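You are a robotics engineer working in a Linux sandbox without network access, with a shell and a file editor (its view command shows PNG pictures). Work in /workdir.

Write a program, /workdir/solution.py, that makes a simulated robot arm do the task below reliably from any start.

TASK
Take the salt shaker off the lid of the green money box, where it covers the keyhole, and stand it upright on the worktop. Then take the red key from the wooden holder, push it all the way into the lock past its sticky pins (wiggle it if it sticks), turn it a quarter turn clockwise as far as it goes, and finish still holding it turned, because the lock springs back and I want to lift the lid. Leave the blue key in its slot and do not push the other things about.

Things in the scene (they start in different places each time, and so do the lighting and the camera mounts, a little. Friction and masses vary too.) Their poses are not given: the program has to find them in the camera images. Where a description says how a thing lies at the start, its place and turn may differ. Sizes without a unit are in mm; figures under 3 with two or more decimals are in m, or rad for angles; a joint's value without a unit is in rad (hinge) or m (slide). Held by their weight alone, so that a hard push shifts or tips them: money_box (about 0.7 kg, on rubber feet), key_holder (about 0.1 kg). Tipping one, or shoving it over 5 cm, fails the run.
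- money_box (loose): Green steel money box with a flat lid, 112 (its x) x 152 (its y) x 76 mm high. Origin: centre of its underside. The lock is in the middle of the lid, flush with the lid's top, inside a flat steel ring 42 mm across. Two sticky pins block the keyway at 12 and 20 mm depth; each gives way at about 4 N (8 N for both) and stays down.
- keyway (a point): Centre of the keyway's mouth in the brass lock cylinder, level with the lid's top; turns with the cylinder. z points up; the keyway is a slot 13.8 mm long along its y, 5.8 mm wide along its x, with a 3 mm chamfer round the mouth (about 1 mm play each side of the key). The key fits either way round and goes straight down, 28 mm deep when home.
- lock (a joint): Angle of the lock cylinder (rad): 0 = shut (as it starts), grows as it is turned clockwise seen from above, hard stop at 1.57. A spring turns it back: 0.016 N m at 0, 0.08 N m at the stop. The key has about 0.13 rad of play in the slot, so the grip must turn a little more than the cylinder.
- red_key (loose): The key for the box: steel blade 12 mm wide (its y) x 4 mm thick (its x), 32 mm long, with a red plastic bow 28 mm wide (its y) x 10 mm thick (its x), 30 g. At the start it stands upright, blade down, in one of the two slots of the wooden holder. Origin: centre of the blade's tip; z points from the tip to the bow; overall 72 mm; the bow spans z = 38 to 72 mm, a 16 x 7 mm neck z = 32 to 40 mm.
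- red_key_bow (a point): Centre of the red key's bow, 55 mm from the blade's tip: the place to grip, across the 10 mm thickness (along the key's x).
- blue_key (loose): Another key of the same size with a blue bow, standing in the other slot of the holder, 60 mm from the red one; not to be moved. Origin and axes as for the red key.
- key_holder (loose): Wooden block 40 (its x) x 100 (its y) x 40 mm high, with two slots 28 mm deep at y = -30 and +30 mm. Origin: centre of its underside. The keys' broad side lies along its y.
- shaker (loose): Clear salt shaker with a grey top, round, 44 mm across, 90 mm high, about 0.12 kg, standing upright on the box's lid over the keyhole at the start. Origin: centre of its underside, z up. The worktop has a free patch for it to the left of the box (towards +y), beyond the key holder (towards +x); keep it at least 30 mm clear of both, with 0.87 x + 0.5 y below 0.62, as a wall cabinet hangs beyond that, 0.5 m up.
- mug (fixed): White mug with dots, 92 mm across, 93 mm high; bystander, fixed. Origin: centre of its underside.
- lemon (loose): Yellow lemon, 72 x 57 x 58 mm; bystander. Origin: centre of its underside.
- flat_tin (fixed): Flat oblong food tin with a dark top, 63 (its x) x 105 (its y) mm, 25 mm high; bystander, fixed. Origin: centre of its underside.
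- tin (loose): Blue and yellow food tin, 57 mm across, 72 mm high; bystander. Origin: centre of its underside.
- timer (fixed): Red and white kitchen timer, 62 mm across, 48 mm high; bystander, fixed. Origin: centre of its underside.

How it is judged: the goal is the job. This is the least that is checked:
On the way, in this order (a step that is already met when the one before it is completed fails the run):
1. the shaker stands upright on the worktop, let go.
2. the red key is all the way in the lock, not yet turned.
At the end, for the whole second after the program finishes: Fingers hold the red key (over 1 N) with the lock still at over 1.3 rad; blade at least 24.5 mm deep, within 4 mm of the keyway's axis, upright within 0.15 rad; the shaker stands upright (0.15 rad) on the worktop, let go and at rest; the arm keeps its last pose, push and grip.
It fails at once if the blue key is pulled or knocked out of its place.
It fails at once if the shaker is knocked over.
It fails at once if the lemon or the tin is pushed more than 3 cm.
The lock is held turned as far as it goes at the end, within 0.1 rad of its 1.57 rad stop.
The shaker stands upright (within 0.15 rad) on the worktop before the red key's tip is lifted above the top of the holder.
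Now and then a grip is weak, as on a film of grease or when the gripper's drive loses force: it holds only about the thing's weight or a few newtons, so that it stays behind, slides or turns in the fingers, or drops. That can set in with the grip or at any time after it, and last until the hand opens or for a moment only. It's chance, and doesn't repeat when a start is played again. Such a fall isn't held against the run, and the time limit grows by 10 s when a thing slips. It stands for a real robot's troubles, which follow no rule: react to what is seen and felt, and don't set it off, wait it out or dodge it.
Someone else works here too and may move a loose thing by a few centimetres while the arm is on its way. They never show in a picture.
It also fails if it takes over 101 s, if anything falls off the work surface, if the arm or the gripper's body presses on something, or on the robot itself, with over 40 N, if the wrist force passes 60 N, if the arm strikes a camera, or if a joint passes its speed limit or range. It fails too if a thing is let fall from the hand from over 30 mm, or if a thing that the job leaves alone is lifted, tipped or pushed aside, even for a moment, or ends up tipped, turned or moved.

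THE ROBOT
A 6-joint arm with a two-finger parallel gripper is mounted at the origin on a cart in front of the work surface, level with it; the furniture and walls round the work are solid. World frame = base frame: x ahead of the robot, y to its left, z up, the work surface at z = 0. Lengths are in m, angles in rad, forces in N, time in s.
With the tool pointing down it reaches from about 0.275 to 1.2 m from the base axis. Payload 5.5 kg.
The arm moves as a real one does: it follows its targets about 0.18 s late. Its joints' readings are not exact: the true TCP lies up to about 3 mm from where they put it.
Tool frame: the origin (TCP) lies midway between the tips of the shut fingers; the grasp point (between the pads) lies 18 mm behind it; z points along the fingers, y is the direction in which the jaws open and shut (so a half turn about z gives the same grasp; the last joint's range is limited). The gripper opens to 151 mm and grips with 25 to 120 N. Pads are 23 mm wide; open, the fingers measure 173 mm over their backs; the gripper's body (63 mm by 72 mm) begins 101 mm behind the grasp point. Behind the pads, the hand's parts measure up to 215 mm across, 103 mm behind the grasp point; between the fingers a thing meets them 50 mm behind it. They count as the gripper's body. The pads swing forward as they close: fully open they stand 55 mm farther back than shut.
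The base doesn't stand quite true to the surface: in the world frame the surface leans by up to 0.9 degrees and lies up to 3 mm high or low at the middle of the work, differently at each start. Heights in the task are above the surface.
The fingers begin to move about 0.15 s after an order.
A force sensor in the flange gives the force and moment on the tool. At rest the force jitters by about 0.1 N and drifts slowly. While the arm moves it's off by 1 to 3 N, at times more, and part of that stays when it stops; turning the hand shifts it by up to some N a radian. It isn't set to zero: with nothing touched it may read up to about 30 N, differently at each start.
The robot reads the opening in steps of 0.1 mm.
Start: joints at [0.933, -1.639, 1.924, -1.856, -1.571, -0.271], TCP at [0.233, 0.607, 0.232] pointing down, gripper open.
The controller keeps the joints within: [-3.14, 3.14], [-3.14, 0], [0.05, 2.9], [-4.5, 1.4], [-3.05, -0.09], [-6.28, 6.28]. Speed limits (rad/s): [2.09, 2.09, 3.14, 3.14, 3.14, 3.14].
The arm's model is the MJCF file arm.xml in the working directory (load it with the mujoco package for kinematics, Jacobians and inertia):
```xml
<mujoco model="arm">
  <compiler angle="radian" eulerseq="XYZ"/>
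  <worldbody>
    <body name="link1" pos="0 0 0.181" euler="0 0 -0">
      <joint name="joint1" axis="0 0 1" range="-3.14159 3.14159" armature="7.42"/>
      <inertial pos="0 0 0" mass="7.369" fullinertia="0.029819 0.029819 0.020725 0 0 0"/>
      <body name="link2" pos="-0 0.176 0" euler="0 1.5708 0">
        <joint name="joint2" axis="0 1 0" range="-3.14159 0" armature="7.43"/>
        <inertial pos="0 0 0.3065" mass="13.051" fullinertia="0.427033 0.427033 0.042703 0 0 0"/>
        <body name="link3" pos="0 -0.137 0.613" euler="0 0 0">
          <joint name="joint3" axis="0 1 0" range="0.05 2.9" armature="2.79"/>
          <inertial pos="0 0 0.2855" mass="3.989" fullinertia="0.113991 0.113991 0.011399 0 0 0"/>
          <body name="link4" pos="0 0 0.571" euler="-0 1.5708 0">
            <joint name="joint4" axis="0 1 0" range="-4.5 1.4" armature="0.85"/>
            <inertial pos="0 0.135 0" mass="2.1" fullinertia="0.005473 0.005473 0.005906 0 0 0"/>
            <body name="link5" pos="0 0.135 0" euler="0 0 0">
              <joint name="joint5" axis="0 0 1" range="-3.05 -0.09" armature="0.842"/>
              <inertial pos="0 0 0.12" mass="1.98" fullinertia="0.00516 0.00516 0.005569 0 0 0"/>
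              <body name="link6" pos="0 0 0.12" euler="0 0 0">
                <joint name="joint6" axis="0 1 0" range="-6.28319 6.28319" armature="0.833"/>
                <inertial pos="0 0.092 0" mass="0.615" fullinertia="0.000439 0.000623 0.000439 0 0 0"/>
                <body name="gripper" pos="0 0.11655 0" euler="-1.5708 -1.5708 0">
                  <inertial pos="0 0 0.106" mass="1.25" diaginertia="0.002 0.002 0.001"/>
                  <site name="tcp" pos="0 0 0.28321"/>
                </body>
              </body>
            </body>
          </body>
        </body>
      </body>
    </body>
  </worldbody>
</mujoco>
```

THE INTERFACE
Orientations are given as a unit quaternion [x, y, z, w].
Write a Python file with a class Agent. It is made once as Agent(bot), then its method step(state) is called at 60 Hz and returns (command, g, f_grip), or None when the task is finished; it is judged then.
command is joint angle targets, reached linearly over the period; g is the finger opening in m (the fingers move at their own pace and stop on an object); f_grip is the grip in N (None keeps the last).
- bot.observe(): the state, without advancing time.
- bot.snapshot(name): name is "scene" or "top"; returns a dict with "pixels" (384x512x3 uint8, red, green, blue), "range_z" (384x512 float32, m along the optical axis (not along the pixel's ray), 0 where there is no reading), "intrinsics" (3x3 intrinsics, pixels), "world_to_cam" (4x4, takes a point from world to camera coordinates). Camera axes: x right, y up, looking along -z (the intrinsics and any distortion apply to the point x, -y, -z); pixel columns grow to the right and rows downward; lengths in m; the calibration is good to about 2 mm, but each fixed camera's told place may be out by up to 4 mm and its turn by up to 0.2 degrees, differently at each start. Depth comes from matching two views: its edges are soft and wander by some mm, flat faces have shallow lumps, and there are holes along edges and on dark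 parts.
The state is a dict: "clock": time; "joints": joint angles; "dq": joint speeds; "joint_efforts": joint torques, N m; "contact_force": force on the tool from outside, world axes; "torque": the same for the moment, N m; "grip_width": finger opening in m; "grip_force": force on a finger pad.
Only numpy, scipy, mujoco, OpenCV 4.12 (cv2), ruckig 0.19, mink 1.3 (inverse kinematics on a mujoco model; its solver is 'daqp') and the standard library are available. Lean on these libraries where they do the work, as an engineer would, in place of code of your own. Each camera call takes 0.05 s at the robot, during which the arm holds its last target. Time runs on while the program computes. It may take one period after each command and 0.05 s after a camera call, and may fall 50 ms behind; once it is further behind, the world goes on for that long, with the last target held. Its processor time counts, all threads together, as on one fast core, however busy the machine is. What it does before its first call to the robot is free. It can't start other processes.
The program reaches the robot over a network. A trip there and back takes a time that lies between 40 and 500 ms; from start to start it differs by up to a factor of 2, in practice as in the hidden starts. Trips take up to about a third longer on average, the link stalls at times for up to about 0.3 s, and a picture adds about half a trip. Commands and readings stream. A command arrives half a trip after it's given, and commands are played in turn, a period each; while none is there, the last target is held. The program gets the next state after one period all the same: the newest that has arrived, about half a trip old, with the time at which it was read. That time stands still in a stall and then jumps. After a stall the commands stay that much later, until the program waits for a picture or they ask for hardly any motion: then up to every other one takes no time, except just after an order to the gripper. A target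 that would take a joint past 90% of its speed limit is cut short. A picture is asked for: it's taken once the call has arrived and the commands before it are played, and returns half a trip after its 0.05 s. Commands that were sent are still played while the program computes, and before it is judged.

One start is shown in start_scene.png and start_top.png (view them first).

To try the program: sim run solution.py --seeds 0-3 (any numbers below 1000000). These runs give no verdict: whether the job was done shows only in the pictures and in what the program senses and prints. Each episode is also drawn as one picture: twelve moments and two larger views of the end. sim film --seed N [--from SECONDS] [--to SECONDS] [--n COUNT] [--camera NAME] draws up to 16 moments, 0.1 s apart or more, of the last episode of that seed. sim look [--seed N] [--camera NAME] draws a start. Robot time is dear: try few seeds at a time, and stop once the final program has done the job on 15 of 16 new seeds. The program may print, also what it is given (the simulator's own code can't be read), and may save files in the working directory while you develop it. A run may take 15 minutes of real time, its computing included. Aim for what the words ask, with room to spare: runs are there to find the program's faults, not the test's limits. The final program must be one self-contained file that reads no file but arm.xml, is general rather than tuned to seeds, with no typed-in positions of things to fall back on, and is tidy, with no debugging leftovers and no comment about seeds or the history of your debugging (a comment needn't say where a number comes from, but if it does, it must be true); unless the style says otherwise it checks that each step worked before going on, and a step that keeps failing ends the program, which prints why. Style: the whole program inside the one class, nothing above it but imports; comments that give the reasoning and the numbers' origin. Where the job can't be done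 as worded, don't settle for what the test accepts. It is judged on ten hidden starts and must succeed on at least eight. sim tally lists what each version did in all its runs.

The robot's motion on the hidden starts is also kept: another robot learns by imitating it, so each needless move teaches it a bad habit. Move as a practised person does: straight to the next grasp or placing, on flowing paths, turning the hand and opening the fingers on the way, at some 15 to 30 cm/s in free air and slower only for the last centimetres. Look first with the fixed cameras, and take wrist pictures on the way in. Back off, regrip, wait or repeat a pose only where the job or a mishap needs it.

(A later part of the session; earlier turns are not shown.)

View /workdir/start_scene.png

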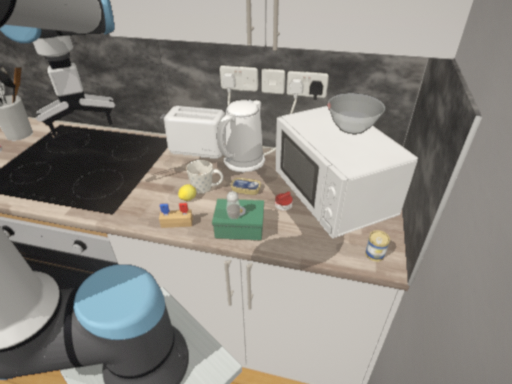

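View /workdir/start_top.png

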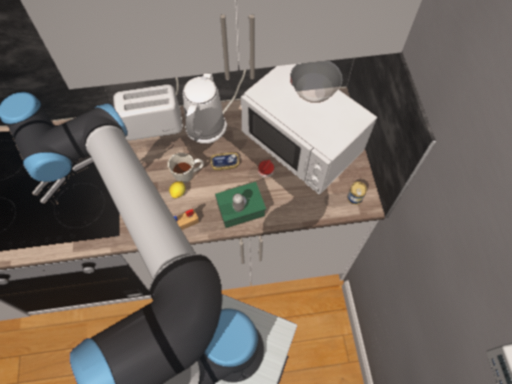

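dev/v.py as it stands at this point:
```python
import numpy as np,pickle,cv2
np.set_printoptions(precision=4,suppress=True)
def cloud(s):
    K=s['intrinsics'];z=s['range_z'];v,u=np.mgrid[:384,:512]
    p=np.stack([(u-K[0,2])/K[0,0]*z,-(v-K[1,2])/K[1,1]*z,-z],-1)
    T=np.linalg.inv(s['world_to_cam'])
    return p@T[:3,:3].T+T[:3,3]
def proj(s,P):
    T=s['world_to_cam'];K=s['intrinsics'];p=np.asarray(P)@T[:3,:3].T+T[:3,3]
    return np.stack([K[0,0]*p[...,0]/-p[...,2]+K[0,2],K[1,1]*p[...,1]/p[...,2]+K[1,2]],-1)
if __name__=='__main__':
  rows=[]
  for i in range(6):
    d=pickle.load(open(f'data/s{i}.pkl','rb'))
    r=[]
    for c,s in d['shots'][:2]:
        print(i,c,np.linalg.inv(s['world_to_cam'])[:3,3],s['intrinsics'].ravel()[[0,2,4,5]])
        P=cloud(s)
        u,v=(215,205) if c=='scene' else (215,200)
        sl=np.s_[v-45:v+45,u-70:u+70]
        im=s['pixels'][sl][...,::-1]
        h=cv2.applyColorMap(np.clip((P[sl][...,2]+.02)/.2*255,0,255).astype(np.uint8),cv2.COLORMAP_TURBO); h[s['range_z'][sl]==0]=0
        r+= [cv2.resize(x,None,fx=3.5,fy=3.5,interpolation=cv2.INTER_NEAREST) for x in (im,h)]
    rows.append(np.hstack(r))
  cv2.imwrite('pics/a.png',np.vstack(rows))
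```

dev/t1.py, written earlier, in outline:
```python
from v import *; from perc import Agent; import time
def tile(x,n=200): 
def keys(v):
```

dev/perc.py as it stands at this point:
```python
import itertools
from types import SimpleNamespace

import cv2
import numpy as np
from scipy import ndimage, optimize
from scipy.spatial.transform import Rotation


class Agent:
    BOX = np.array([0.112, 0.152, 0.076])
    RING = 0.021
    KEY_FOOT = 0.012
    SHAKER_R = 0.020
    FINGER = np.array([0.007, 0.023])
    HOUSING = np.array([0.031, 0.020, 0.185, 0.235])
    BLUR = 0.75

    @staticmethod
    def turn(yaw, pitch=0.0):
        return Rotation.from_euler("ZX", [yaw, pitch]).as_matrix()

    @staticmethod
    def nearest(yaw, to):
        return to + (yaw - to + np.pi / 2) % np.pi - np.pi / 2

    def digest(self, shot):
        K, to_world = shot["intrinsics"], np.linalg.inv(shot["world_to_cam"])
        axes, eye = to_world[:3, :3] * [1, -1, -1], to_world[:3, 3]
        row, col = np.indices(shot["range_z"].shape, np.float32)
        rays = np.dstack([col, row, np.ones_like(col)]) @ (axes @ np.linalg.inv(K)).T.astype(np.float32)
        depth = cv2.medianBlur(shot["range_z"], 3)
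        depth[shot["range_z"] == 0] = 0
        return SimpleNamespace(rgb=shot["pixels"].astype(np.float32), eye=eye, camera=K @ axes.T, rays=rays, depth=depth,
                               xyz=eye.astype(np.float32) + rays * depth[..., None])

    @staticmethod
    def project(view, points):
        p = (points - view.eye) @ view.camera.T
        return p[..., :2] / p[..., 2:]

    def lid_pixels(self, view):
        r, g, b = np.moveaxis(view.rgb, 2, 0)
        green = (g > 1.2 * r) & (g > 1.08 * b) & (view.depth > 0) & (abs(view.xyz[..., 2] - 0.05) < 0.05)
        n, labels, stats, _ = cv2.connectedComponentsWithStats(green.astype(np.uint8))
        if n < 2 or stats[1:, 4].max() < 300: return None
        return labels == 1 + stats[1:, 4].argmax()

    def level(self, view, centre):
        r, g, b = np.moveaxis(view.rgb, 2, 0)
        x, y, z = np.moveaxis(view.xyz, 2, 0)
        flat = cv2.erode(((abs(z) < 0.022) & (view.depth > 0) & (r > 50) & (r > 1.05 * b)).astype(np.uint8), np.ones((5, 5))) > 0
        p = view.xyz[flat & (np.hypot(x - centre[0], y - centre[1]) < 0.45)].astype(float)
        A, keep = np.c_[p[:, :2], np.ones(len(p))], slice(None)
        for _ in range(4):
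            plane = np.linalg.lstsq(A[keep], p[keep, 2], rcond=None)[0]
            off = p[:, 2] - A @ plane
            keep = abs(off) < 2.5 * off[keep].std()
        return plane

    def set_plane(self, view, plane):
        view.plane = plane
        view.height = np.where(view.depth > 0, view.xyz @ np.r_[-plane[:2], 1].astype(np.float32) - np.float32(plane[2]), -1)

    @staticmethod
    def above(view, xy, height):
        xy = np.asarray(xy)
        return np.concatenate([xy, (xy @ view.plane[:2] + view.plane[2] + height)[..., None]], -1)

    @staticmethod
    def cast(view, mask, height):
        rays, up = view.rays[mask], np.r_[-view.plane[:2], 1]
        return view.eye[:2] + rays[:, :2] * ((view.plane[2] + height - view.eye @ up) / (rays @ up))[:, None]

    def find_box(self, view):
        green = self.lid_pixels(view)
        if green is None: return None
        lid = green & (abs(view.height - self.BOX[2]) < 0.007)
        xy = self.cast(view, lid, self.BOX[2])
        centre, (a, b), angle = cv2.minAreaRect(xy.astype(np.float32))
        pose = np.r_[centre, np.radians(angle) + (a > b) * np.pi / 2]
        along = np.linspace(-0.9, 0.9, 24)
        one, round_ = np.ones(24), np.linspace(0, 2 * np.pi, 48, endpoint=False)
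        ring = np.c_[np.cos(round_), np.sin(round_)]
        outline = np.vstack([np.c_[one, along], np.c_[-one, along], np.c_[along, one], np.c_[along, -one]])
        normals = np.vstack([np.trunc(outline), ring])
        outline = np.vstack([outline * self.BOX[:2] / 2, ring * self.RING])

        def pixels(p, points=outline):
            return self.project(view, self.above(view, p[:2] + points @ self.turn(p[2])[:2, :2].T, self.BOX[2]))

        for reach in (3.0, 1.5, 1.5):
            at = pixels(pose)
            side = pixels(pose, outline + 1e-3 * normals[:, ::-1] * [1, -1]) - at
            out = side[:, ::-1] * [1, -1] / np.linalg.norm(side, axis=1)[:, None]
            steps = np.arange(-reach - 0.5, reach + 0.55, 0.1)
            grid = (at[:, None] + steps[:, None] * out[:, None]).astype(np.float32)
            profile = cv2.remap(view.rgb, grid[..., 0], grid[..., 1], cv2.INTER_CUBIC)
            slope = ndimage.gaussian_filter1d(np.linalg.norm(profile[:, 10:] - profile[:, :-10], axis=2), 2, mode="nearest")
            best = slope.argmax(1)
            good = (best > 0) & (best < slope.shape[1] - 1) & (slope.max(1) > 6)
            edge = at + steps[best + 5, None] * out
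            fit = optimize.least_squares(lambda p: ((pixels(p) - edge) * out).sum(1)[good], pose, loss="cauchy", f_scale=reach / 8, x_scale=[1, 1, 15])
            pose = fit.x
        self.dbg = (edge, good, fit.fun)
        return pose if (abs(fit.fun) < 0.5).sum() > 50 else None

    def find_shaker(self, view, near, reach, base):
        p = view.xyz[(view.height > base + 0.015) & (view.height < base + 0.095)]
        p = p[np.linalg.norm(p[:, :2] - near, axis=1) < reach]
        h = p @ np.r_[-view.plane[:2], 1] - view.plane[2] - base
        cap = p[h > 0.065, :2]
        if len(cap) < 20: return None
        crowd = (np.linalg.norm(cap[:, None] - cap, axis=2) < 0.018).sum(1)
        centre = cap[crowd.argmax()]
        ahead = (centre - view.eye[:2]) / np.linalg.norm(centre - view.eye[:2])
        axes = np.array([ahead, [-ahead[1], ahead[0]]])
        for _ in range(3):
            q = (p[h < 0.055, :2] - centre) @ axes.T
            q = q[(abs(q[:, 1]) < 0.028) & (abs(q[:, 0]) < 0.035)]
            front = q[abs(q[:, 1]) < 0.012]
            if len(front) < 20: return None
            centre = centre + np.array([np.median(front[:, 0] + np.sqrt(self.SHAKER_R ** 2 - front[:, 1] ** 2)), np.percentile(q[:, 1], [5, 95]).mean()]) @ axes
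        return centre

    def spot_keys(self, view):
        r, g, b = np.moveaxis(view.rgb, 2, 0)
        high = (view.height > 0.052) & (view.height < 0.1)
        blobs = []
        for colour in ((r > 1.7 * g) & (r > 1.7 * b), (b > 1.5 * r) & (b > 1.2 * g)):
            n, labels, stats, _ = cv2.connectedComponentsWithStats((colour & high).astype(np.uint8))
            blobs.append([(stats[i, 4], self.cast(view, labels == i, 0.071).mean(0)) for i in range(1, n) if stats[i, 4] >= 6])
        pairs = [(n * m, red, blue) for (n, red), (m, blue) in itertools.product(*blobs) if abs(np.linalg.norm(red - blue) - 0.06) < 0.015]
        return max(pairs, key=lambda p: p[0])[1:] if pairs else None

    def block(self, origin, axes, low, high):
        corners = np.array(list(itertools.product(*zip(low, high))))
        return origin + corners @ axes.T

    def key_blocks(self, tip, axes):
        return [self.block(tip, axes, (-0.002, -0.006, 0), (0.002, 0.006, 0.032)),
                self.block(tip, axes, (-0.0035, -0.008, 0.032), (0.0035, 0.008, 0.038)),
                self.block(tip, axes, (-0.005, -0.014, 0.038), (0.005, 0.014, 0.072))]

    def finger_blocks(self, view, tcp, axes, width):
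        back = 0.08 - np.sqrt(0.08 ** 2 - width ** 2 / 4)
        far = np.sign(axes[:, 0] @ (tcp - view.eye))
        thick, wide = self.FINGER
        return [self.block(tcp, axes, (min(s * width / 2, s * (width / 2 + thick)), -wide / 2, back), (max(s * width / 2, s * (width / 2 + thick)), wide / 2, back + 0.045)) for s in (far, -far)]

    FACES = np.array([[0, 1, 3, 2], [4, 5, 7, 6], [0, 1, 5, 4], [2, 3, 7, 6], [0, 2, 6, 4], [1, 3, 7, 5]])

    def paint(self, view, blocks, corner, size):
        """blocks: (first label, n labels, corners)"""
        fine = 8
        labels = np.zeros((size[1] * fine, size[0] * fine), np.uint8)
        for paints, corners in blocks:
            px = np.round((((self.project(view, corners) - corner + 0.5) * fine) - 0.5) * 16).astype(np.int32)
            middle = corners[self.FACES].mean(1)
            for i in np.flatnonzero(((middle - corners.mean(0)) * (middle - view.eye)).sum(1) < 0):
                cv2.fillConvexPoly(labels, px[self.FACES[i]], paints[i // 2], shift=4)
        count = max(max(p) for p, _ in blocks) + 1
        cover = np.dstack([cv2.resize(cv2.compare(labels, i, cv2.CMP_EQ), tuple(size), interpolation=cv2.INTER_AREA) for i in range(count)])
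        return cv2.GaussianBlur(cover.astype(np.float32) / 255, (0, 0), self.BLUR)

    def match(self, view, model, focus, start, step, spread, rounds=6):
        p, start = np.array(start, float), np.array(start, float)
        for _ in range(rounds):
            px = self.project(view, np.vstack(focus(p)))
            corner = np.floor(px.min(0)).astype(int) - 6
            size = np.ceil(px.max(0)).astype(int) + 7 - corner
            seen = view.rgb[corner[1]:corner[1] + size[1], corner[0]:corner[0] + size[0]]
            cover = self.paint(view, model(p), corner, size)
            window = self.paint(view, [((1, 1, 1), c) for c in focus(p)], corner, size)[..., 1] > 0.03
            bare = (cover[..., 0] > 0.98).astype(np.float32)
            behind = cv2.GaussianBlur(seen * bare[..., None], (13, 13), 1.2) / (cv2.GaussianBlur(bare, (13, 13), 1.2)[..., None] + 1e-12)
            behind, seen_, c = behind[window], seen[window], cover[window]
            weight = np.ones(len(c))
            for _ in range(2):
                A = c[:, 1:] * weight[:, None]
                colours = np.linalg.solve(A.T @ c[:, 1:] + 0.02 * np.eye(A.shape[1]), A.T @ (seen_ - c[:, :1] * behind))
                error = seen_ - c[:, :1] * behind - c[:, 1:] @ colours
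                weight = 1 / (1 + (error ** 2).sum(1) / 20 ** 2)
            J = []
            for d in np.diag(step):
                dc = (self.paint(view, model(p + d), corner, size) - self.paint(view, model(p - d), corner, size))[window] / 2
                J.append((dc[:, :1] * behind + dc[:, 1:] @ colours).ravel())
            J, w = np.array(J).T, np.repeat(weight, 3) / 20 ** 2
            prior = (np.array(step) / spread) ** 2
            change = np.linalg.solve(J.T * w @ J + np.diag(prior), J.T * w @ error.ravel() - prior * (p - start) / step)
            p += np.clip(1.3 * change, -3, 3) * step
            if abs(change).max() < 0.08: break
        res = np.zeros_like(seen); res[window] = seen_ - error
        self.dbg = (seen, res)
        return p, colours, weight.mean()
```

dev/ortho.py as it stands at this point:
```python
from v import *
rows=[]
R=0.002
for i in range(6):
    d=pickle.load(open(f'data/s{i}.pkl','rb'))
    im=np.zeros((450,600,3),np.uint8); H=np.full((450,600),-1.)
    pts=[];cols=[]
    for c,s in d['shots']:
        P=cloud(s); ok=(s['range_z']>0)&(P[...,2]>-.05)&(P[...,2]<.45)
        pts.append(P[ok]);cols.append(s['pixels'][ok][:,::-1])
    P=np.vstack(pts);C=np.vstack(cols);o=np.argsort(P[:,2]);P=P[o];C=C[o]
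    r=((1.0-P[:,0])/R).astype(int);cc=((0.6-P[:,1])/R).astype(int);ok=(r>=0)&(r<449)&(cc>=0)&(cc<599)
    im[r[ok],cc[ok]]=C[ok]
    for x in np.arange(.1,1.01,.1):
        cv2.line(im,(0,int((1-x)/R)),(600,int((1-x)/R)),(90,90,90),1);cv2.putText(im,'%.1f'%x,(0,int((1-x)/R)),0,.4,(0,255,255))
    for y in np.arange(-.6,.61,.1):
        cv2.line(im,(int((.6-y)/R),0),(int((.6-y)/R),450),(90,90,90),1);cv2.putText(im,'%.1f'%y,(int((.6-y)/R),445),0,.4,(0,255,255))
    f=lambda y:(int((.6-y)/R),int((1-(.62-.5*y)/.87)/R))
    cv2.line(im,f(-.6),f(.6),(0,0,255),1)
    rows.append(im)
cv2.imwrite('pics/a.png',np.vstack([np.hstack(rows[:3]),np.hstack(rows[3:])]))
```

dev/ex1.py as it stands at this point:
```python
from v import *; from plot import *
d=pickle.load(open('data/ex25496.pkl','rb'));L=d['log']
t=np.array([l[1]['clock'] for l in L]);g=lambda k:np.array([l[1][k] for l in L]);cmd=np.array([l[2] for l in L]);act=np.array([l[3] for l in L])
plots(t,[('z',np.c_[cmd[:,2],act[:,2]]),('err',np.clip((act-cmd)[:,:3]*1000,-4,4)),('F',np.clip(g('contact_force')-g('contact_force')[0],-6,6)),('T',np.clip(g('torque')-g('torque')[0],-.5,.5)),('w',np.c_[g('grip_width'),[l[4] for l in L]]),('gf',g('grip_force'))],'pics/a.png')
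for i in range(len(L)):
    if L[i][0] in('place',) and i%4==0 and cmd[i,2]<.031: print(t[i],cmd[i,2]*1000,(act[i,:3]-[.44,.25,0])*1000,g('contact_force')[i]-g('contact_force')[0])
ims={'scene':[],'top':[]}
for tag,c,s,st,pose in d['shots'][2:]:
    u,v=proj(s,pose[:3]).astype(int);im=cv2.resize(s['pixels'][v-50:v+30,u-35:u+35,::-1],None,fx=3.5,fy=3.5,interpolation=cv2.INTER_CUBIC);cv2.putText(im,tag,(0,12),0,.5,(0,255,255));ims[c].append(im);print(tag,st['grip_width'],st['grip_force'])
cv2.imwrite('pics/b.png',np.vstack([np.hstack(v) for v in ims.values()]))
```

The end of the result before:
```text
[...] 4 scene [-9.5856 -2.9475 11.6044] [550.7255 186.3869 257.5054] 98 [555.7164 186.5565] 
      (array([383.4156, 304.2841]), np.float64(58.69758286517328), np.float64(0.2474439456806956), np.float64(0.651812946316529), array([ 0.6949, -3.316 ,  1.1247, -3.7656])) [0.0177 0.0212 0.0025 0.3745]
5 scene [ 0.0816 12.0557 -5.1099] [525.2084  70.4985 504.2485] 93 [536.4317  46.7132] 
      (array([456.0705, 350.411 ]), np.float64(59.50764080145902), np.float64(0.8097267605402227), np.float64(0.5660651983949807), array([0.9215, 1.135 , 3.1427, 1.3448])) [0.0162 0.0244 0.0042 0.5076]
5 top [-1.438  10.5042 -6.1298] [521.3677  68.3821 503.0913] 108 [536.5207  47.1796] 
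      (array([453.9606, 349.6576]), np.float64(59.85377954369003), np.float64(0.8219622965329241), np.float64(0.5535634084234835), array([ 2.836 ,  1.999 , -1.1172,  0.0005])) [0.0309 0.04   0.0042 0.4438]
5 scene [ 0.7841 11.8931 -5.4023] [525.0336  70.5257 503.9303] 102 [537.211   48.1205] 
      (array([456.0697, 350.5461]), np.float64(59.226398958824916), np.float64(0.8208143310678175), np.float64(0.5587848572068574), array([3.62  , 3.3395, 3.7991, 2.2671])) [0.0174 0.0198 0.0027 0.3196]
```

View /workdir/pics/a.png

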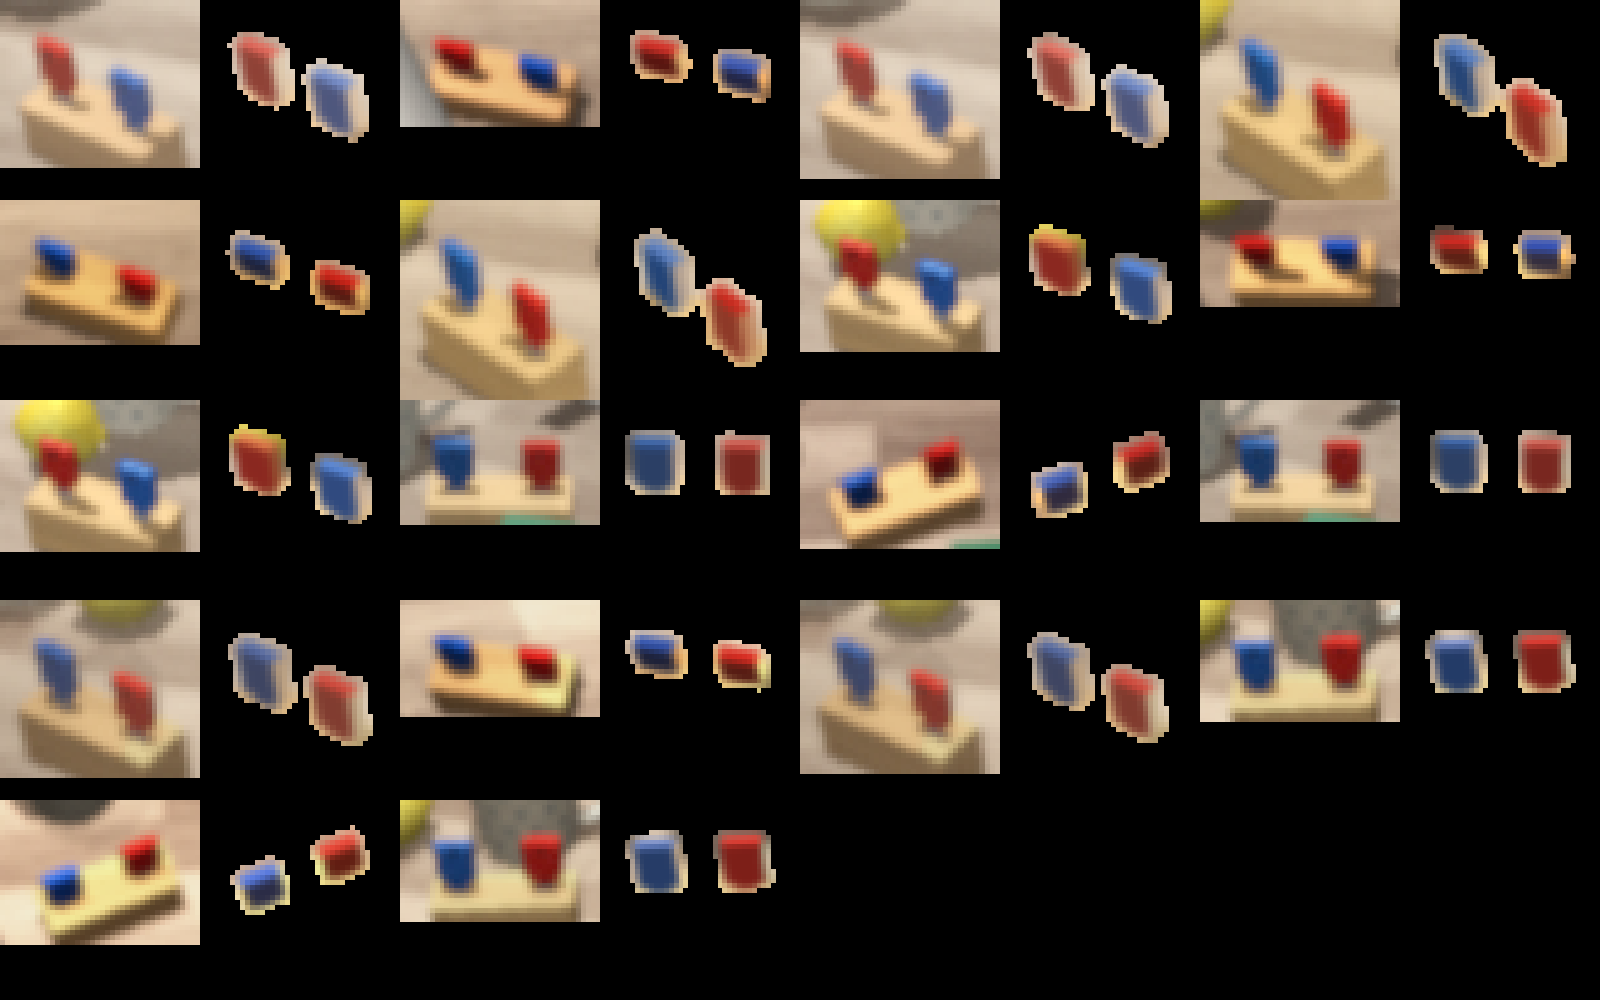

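```bash
cd /workdir; python - <<'E'
s=open('dev/perc.py').read()
i=s.index('    def block(self')
s=s[:i]+'''    BOW = np.array([0.014, 0.012, 0.008, 0.047, 0.068, 0.005, 0.040, 0.072])
    FING = np.array([0.007, 0.0115, 0.0115, 0.005, 0.0])

    @staticmethod
    def slab(x0, x1, outline):
        return np.array([(x, s * y, z) for x in (x0, x1) for s in (-1, 1) for y, z in outline])

    def key_parts(self):
        w, wt, wb, z1, z2, t, z0, z3 = self.BOW
        return [self.slab(-0.002, 0.002, [(0.006, 0), (0.006, 0.032)]),
                self.slab(-0.0035, 0.0035, [(0.008, 0.032), (0.008, 0.04)]),
                self.slab(-t, t, [(wb, z0), (w, z1), (w, z2), (wt, z3)]),
                self.slab(-t, t, [(wt, z3)])]

    def finger_parts(self, view, tcp, axes, width, length):
        back = 0.08 - np.sqrt(0.08 ** 2 - width ** 2 / 4)
        far = np.sign(axes[:, 0] @ (tcp - view.eye))
        thick, wide, tipw, z1, gap = self.FING
        return [tcp + self.slab(s * (width / 2 + gap), s * (width / 2 + thick), [(tipw, back), (wide, back + z1), (wide, back + length)]) @ axes.T for s in (far, -far)]

    def paint(self, view, parts, grid):
        cover = np.zeros((1 + max(n for n, _ in parts), *grid.shape[1:]), np.float32)
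        cover[0] = 1
        for n, points in parts:
            hull = cv2.convexHull(self.project(view, points).astype(np.float32))[:, 0]
            side = np.roll(hull, -1, 0) - hull
            inward = side[:, ::-1] * np.float32([-1, 1]) / (np.hypot(*side.T)[:, None] + 1e-9)
            inside = (inward @ grid.reshape(2, -1) - (inward * hull).sum(1)[:, None]).min(0)
            share = np.clip(inside + 0.5, 0, 1).reshape(grid.shape[1:])
            cover *= 1 - share
            cover[n] += share
        return np.dstack([cv2.GaussianBlur(c, (5, 5), self.BLUR) for c in cover])

    def match(self, view, model, focus, start, step, spread, rounds=10):
        p, start = np.array(start, float), np.array(start, float)
        for _ in range(rounds):
            px = self.project(view, np.vstack(focus(p)))
            (u0, v0), (u1, v1) = np.floor(px.min(0)).astype(int) - 5, np.ceil(px.max(0)).astype(int) + 6
            seen, grid = view.rgb[v0:v1, u0:u1], np.mgrid[v0:v1, u0:u1][::-1].astype(np.float32)
            cover = self.paint(view, model(p), grid)
            window = self.paint(view, [(1, c) for c in focus(p)], grid)[..., 1] > 0.01
            bare = (cover[..., 0] > 0.98).astype(np.float32)
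            behind = cv2.GaussianBlur(seen * bare[..., None], (13, 13), 1.0) / (cv2.GaussianBlur(bare, (13, 13), 1.0)[..., None] + 1e-20)
            behind, seen_, c = behind[window], seen[window], cover[window]
            weight = np.ones(len(c))
            for _ in range(2):
                A = c[:, 1:] * weight[:, None]
                colours = np.linalg.solve(A.T @ c[:, 1:] + 0.02 * np.eye(A.shape[1]), A.T @ (seen_ - c[:, :1] * behind))
                error = seen_ - c[:, :1] * behind - c[:, 1:] @ colours
                weight = 1 / (1 + (error ** 2).sum(1) / 30 ** 2)
            J = []
            for d in np.diag(step):
                dc = self.paint(view, model(p + d / 10), grid)[window] - c
                J.append(10 * (dc[:, :1] * behind + dc[:, 1:] @ colours).ravel())
            J, w = np.array(J).T, np.repeat(weight, 3) / 30 ** 2
            prior = (np.array(step) / spread) ** 2
            change = np.linalg.solve(J.T * w @ J + np.diag(prior), J.T * w @ error.ravel() - prior * (p - start) / step)
            p += np.clip(1.3 * change, -3, 3) * step
            if abs(change).max() < 0.05: break
        res = seen.copy(); res[window] = seen_ - error
        e = np.zeros_like(seen); e[window] = error
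        self.dbg = (seen, res, 128+3*e); self.cost = -np.log(weight).sum()
        return p, colours, weight.mean()
'''
s=s.replace('''        return Rotation.from_euler("ZX", [yaw, pitch]).as_matrix()''','''        c, s, cp, sp = np.cos(yaw), np.sin(yaw), np.cos(pitch), np.sin(pitch)
        return np.array([[c, -s * cp, s * sp], [s, c * cp, -c * sp], [0, sp, cp]])''')
open('dev/perc.py','w').write(s)
E
cat > dev/t2.py <<'E'
from v import *; from perc import Agent; import time
from t1 import tile
from scipy import optimize
A=Agent()
def keys(v,p0,rounds=10):
    parts=A.key_parts()
    def blocks(p):
        d=p[:2]-p[2:];ax=A.turn(np.arctan2(d[0],-d[1]))
        return [(n,[A.above(v,xy,.012)+q@ax.T for q in parts]) for n,xy in ((1,p[:2]),(3,p[2:]))]
    return A.match(v,lambda p:[(n+k,c) for n,b in blocks(p) for k,c in zip((0,0,1),b[1:])],lambda p:[b[2] for n,b in blocks(p)],p0,[.001]*4,[.01]*4,rounds)
V=[]
for i in range(6):
    d=pickle.load(open(f'data/s{i}.pkl','rb'))
    for c,s in d['shots'][:2]:
        v=A.digest(s);m=A.lid_pixels(v);A.set_plane(v,A.level(v,v.xyz[m].mean(0)));V.append([v,keys(v,np.r_[A.spot_keys(v)])[0]])
def cost(x):
    A.BOW=np.r_[x[:7]/1000,.072];A.BLUR=x[7]/10;c=0
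    for v in V: keys(v[0],v[1],3);c+=A.cost
    return c
x0=np.r_[A.BOW[:7]*1000,7.5];print(cost(x0))
r=optimize.minimize(cost,x0,method='Nelder-Mead',options=dict(maxfev=300,initial_simplex=np.vstack([x0,x0+np.diag([-1,-2,-1,4,-3,-1,2,-1])])));print(r.x,cost(r.x))
ims=[]
for v,_ in V:
    t=time.time();p,col,q=keys(v,np.r_[A.spot_keys(v)]);d=p[:2]-p[2:];print(p*1000,np.linalg.norm(d)*1000,A.nearest(np.arctan2(d[0],-d[1]),.4),q,time.time()-t);ims+=[tile(x) for x in A.dbg]
cv2.imwrite('pics/a.png',np.vstack([np.hstack(ims[i:i+9]) for i in range(0,len(ims),9)]))
E
OMP_NUM_THREADS=1 python dev/t2.py
```

View /workdir/pics/a.png

```text
1556.553328695914
[11.5298 11.4975 11.9656 46.1909 69.4512  3.0915 45.7299  7.1879] 525.7995801145905
[345.5038 360.7379 358.527  302.5729] 59.605146831461816 0.2202678940794427 0.9058675258122569 0.06979560852050781
[350.3277 363.4193 363.1818 304.966 ] 59.8499949756859 0.21645905073998017 0.8475821761240697 0.04224705696105957
[390.0949 276.4501 386.3134 338.0543] 61.72014927812097 0.06130701741141342 0.856753908767018 0.05072951316833496
[381.3273 277.0678 377.403  336.942 ] 60.002600901957344 0.06544785845812262 0.8400637328532414 0.026059389114379883
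[326.4619 296.4715 350.5391 241.9098] 59.6380662950402 0.4155816425626444 0.7855174296169308 0.026691198348999023
[333.186  294.803  355.4367 239.0407] 60.03773765420962 0.3796678945099843 0.7826270175984785 0.021462678909301758
[514.9861 308.8881 473.4548 351.8675] 59.766885942783055 0.7682655947973966 0.8257313707394093 0.018848657608032227
[517.5782 310.1174 473.5413 350.4329] 59.70419375006128 0.829486102484513 0.7804403801244758 0.02687549591064453
[382.4842 307.0445 367.3654 364.4137] 59.32790724667803 0.25767797808982884 0.8943031624444792 0.035826921463012695
[384.1161 308.8775 370.0458 367.0019] 59.80319136554243 0.23750368529242571 0.8119284993189706 0.02211475372314453
[455.6171 350.6702 410.4344 390.1516] 60.00207648262405 0.8526367753898536 0.7973065169585407 0.026875972747802734
[453.5235 348.5645 410.0081 389.1777] 59.52328748612213 0.8198809570305841 0.7677126152565402 0.04816126823425293
```

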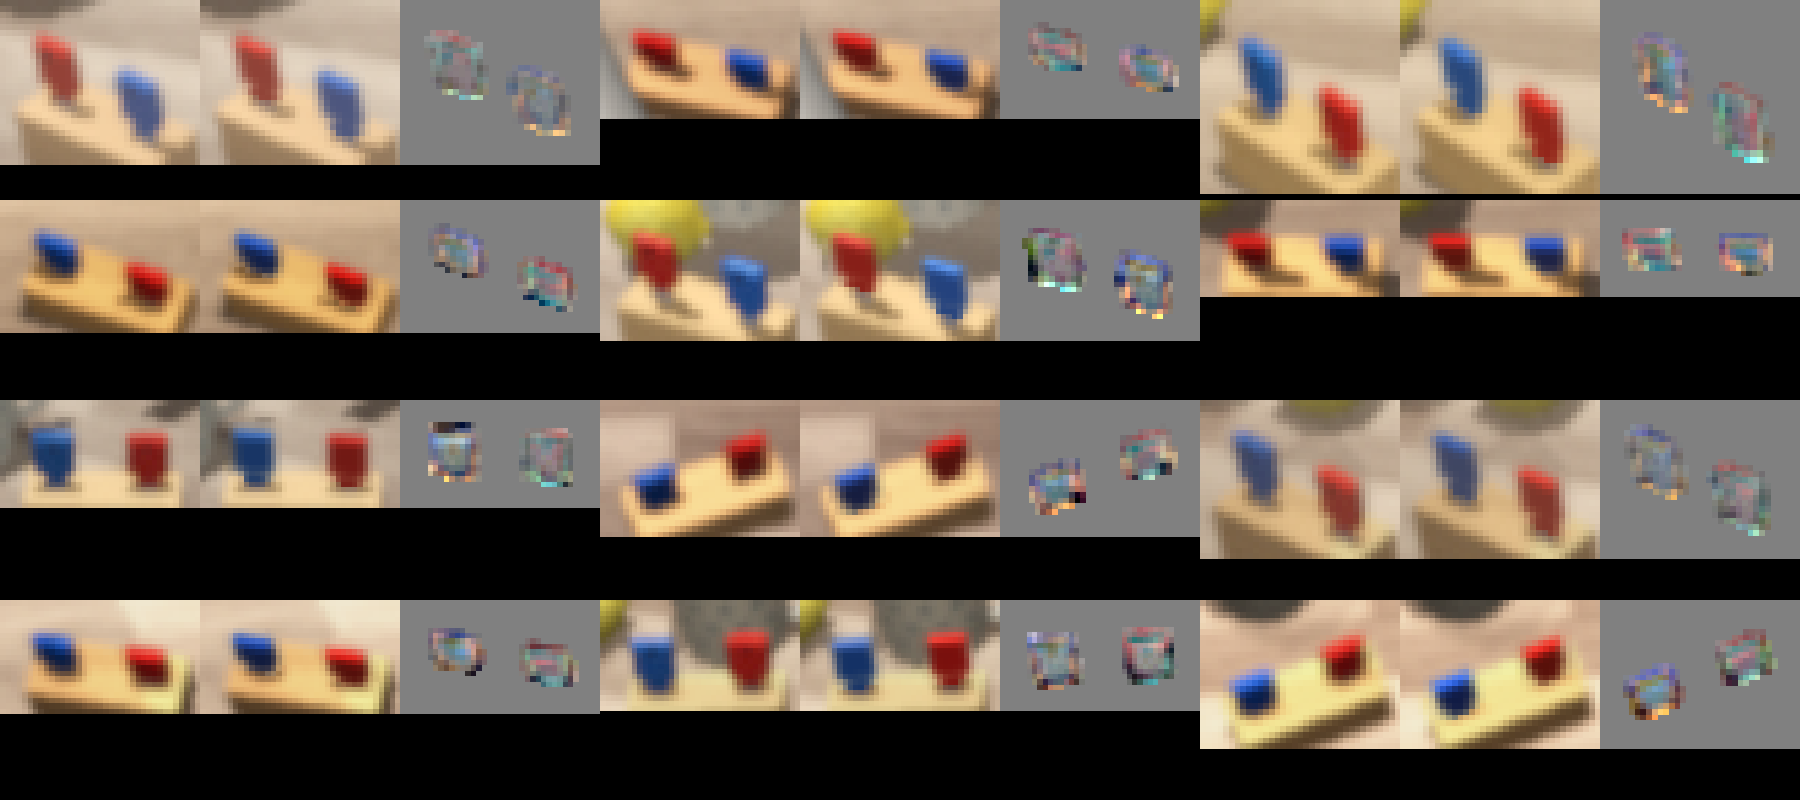

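```bash
cd /workdir; python - <<'E'
s=open('dev/perc.py').read()
s=s.replace('''seen, grid = view.rgb[v0:v1, u0:u1], np''','''seen, grid = (view.rgb[v0:v1, u0:u1] / 255) ** self.GAMMA, np''')
s=s.replace('''    BLUR = 0.75''','''    BLUR = 0.75
    GAMMA = 2.2
    GREY = 1.0''')
i=s.index("            weight = np.ones(len(c))");j=s.index("            prior = ")
s=s[:i]+'''            gain = 255 / self.GAMMA / np.maximum(seen_.mean(1), 0.03) ** (1 - 1 / self.GAMMA) / 30
            metric = np.eye(3) - (1 - self.GREY) / 3
            weight = np.ones(len(c))
            for _ in range(2):
                A = c[:, 1:] * (weight * gain ** 2)[:, None]
                colours = np.linalg.solve(A.T @ c[:, 1:] + 0.02 * np.eye(A.shape[1]), A.T @ (seen_ - c[:, :1] * behind))
                error = (seen_ - c[:, :1] * behind - c[:, 1:] @ colours) @ metric * gain[:, None]
                weight = 1 / (1 + (error ** 2).sum(1))
            J = []
            for d in np.diag(step):
                dc = self.paint(view, model(p + d / 10), grid)[window] - c
                J.append(10 * ((dc[:, :1] * behind + dc[:, 1:] @ colours) @ metric * gain[:, None]).ravel())
            J, w = np.array(J).T, np.repeat(weight, 3)
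'''+s[j:]
s=s.replace("res[window] = seen_ - error","res[window] = c[:, :1] * behind + c[:, 1:] @ colours").replace("(seen, res, 128+3*e)","(255*seen**(1/self.GAMMA), 255*np.maximum(res,0)**(1/self.GAMMA), 128+90*e)")
open('dev/perc.py','w').write(s)
s=open('dev/t2.py').read()
s=s.replace("A=Agent()","A=Agent();import sys;A.GREY=float(sys.argv[1])")
open('dev/t2.py','w').write(s)
E
export OMP_NUM_THREADS=1; python dev/t2.py 0.3 > /tmp/a & python dev/t2.py 1 ; wait; cat /tmp/a
```

```text
1237.8616587882934
[12.7713 12.3839  8.5924 44.9679 69.9377  3.5626 43.6366  6.2057] 653.4314171146896
[346.024  361.4635 359.0135 303.1115] 59.78029301976445 0.2190336116759961 0.9130474655810927 0.03016376495361328
[350.0071 362.7691 362.9185 304.83  ] 59.36020776179167 0.2192614187743751 0.7867015466129162 0.0336148738861084
[390.7394 277.4721 386.6287 338.1675] 60.834377361032864 0.06762301132982662 0.8756960889133992 0.03933382034301758
[381.5564 276.8984 377.3029 336.5931] 59.84608638407137 0.07113400406590253 0.738494284636614 0.03409886360168457
[326.983  297.1553 350.5578 241.9845] 59.99651430887029 0.40382149492271147 0.8028297655806176 0.024575233459472656
[333.0958 294.5702 355.2008 238.9592] 59.8433254994416 0.37834338231838194 0.7727417635729977 0.028897523880004883
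[515.9746 309.9785 473.4991 351.6342] 59.49262800111119 0.7951422898086147 0.8305445716264785 0.03998088836669922
[517.26   309.9657 473.1706 350.4896] 59.88370639009022 0.8275112862489755 0.7345217086359539 0.03106689453125
[382.5182 306.9111 367.9739 365.5395] 60.40547404396413 0.2431664113700669 0.9182606000013448 0.03070521354675293
[383.973  308.4174 369.5558 366.2779] 59.629691769749044 0.24419801920323359 0.6898821056434531 0.05801653861999512
[454.5517 349.3105 410.8977 390.9956] 60.35995580401224 0.8084655218364238 0.7885094618100635 0.04398918151855469
[453.1004 348.5732 409.8453 389.1387] 59.30065021450555 0.8174742250876439 0.745861147170758 0.03504347801208496
551.9502552001765
[12.3753 12.4969  8.401  43.9872 72.4632  4.0966 45.2845  6.5642] 297.58817465894833
[346.3898 362.0725 358.9255 303.2757] 60.11827812451294 0.21005912405651328 0.959444739938483 0.024174928665161133
[350.467  362.4712 363.2605 304.9262] 58.94996533182214 0.21876540649801024 0.8666355403920374 0.029039621353149414
[390.951  277.2455 386.8779 338.2102] 61.10065279931819 0.06671282655693078 0.9329238177242194 0.028809070587158203
[382.2112 276.6423 377.5279 336.5007] 60.041378922592614 0.07807934817971285 0.846630538572255 0.03370094299316406
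[327.1991 297.1774 350.6153 242.2148] 59.74283328209834 0.402749325600543 0.9202070737898327 0.02480936050415039
[333.1477 294.6596 355.7985 239.2724] 59.83986065721127 0.38820175477423824 0.8746793927845503 0.02382826805114746
[516.2435 310.1696 473.1524 351.0662] 59.40848575461331 0.8115210635576631 0.9267317787259934 0.024785757064819336
[518.0388 310.043  473.493  350.7926] 60.37260213918563 0.8298754071472048 0.8601842008618251 0.022885560989379883
[382.6722 307.3709 368.3071 366.2178] 60.57494606004232 0.2394280697979254 0.9688369114220279 0.02020716667175293
[384.5102 308.8334 370.2496 366.8579] 59.7512612968298 0.24099193125307483 0.8319539597494994 0.02419900894165039
[455.1011 350.5992 410.4271 390.5221] 59.913294749896366 0.8415012173784859 0.9118067376595983 0.028705358505249023
[453.6478 349.1007 410.3992 389.375 ] 59.09711765586147 0.820994249549992 0.8817977341593543 0.02837228775024414
```

```bash
cd /workdir; python - <<'E'
s=open('dev/perc.py').read()
s=s.replace("BLUR = 0.75","BLUR = 0.65").replace("[0.014, 0.012, 0.008, 0.047, 0.068, 0.005, 0.040, 0.072]","[0.0126, 0.0126, 0.009, 0.045, 0.068, 0.004, 0.041, 0.0705]")
open('dev/perc.py','w').write(s)
E
cat > dev/t3.py <<'E'
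from v import *; from perc import Agent; import time
from t1 import tile
from scipy import optimize
A=Agent()
def frame(v,tcp):
    r=tcp-v.eye;r/=np.linalg.norm(r);a=np.cross(r,[0,0,1]);a/=np.linalg.norm(a);return np.array([a,np.cross(a,r),r])
def fingers(v,pose,w,p0,rounds=10):
    F=frame(v,pose[:3]);ax=A.turn(pose[3])
    return A.match(v,lambda p:[(1,c) for c in A.finger_parts(v,pose[:3]+p@F[:2],ax,w,.045)],lambda p:A.finger_parts(v,pose[:3]+p@F[:2],ax,w,.014),p0,[.001]*2,[.01]*2,rounds)
def housing(v,pose,off):
    ax=A.turn(pose[3]);hx,hy,z0,z1=A.HOUSING;o=pose[:3]+off
    u,w=A.project(v,o+[0,0,.21]).astype(int);sl=np.s_[w-25:w+25,u-25:u+25]
    rays=v.rays[sl].reshape(-1,3)@ax;D=v.depth[sl].ravel();e=(v.eye-o)@ax;out=[]
    for k,h,g in((0,hx,hy),(1,hy,hx)):
        t=(np.sign(e[k])*h-e[k])/rays[:,k];q=e+t[:,None]*rays
        m=(abs(q[:,1-k])<g-.008)&(q[:,2]>z0)&(q[:,2]<z1)&(abs(D-t)<.02)
        out.append((m.sum(),round(float(np.median(((D-t)*np.linalg.norm(rays,axis=1))[m])*1000),1) if m.any() else 0))
    return out
d=pickle.load(open('data/ex25496.pkl','rb'));V=[]
for tag,c,s,st,pose in d['shots'][2:]:
    if c=='scene' and tag in('hovshaker','hovkey','close2') and st['grip_width']>.02: v=A.digest(s);V.append((v,pose,st['grip_width'],fingers(v,pose,st['grip_width'],[0,0])[0]))
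def cost(x):
    A.FING=x/1000;c=0
    for v in V: fingers(*v,4);c+=A.cost
    return c
x0=A.FING*1000;print(cost(x0))
r=optimize.minimize(cost,x0,method='Nelder-Mead',options=dict(maxfev=200,initial_simplex=np.vstack([x0,x0+np.diag([2,-1,-2,2,1])])));print(r.x,cost(r.x))
ims=[]
for v in V:
    t=time.time();p,col,q=fingers(*v[:3],[0,0]);print(p*1000,col,q,time.time()-t,housing(v[0],v[1],p@frame(v[0],v[1][:3])[:2]));ims+=[tile(x,400) for x in A.dbg]
cv2.imwrite('pics/a.png',np.vstack([np.hstack(ims[i:i+3]) for i in range(0,len(ims),3)]))
for tag,c,s,st,pose in d['shots'][2:]:
    if c=='scene':
        v=A.digest(s);m=A.lid_pixels(v);A.set_plane(v,A.level(v,v.xyz[m].mean(0)));b=A.find_box(v);print(tag,v.plane*1000,b,(abs(A.dbg[2])<.5).sum(),housing(v,pose,p@frame(v,pose[:3])[:2]))
E
python dev/t3.py
```

View /workdir/pics/a.png

```text
283.2371860017297
[10.1553 11.2259 10.8741  3.6579  0.1788] 81.6660171752104
[-1.4906  1.2844] [[0.0037 0.0024 0.0021]] 0.8289969718673781 0.003716707229614258 [(np.int64(19), -14.3), (np.int64(365), 4.4)]
[-1.0662  2.2393] [[0.0066 0.0045 0.0035]] 0.9138683621286899 0.005680561065673828 [(np.int64(88), -4.6), (np.int64(222), 3.4)]
[-0.953   2.5793] [[0.0049 0.0056 0.005 ]] 0.8718327582493438 0.0056781768798828125 [(np.int64(59), -3.5), (np.int64(220), 2.7)]
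hovshaker [-11.0075   2.58     0.0174] [0.4906 0.0903 0.5003] 79 [(np.int64(2), -12.7), (np.int64(369), 3.5)]
close1 [-9.7918  3.0162 -0.4659] [0.4899 0.0899 0.5018] 83 [(np.int64(3), -19.0), (np.int64(280), 5.1)]
place [-10.716    1.7859  -0.0194] [0.49   0.0903 0.5061] 112 [(np.int64(3), -9.2), (np.int64(236), 5.7)]
hovkey [-10.8655   3.0882  -0.1038] [0.49   0.0904 0.506 ] 112 [(np.int64(87), -5.0), (np.int64(222), 3.2)]
close2 [-11.1098   3.0544   0.1219] [0.49   0.0903 0.5055] 111 [(np.int64(59), -3.5), (np.int64(220), 2.7)]
close2 [-10.8613   2.5946   0.1493] [0.4899 0.0901 0.5059] 112 [(np.int64(59), -1.0), (np.int64(216), 2.0)]
hovlock [-10.72     2.5046  -0.0322] [0.4901 0.09   0.5034] 99 [(np.int64(168), 0.5), (np.int64(0), 0)]
insert [-10.8373   2.4836  -0.0994] [0.4903 0.0902 0.499 ] 97 [(np.int64(165), 1.4), (np.int64(11), -11.2)]
```

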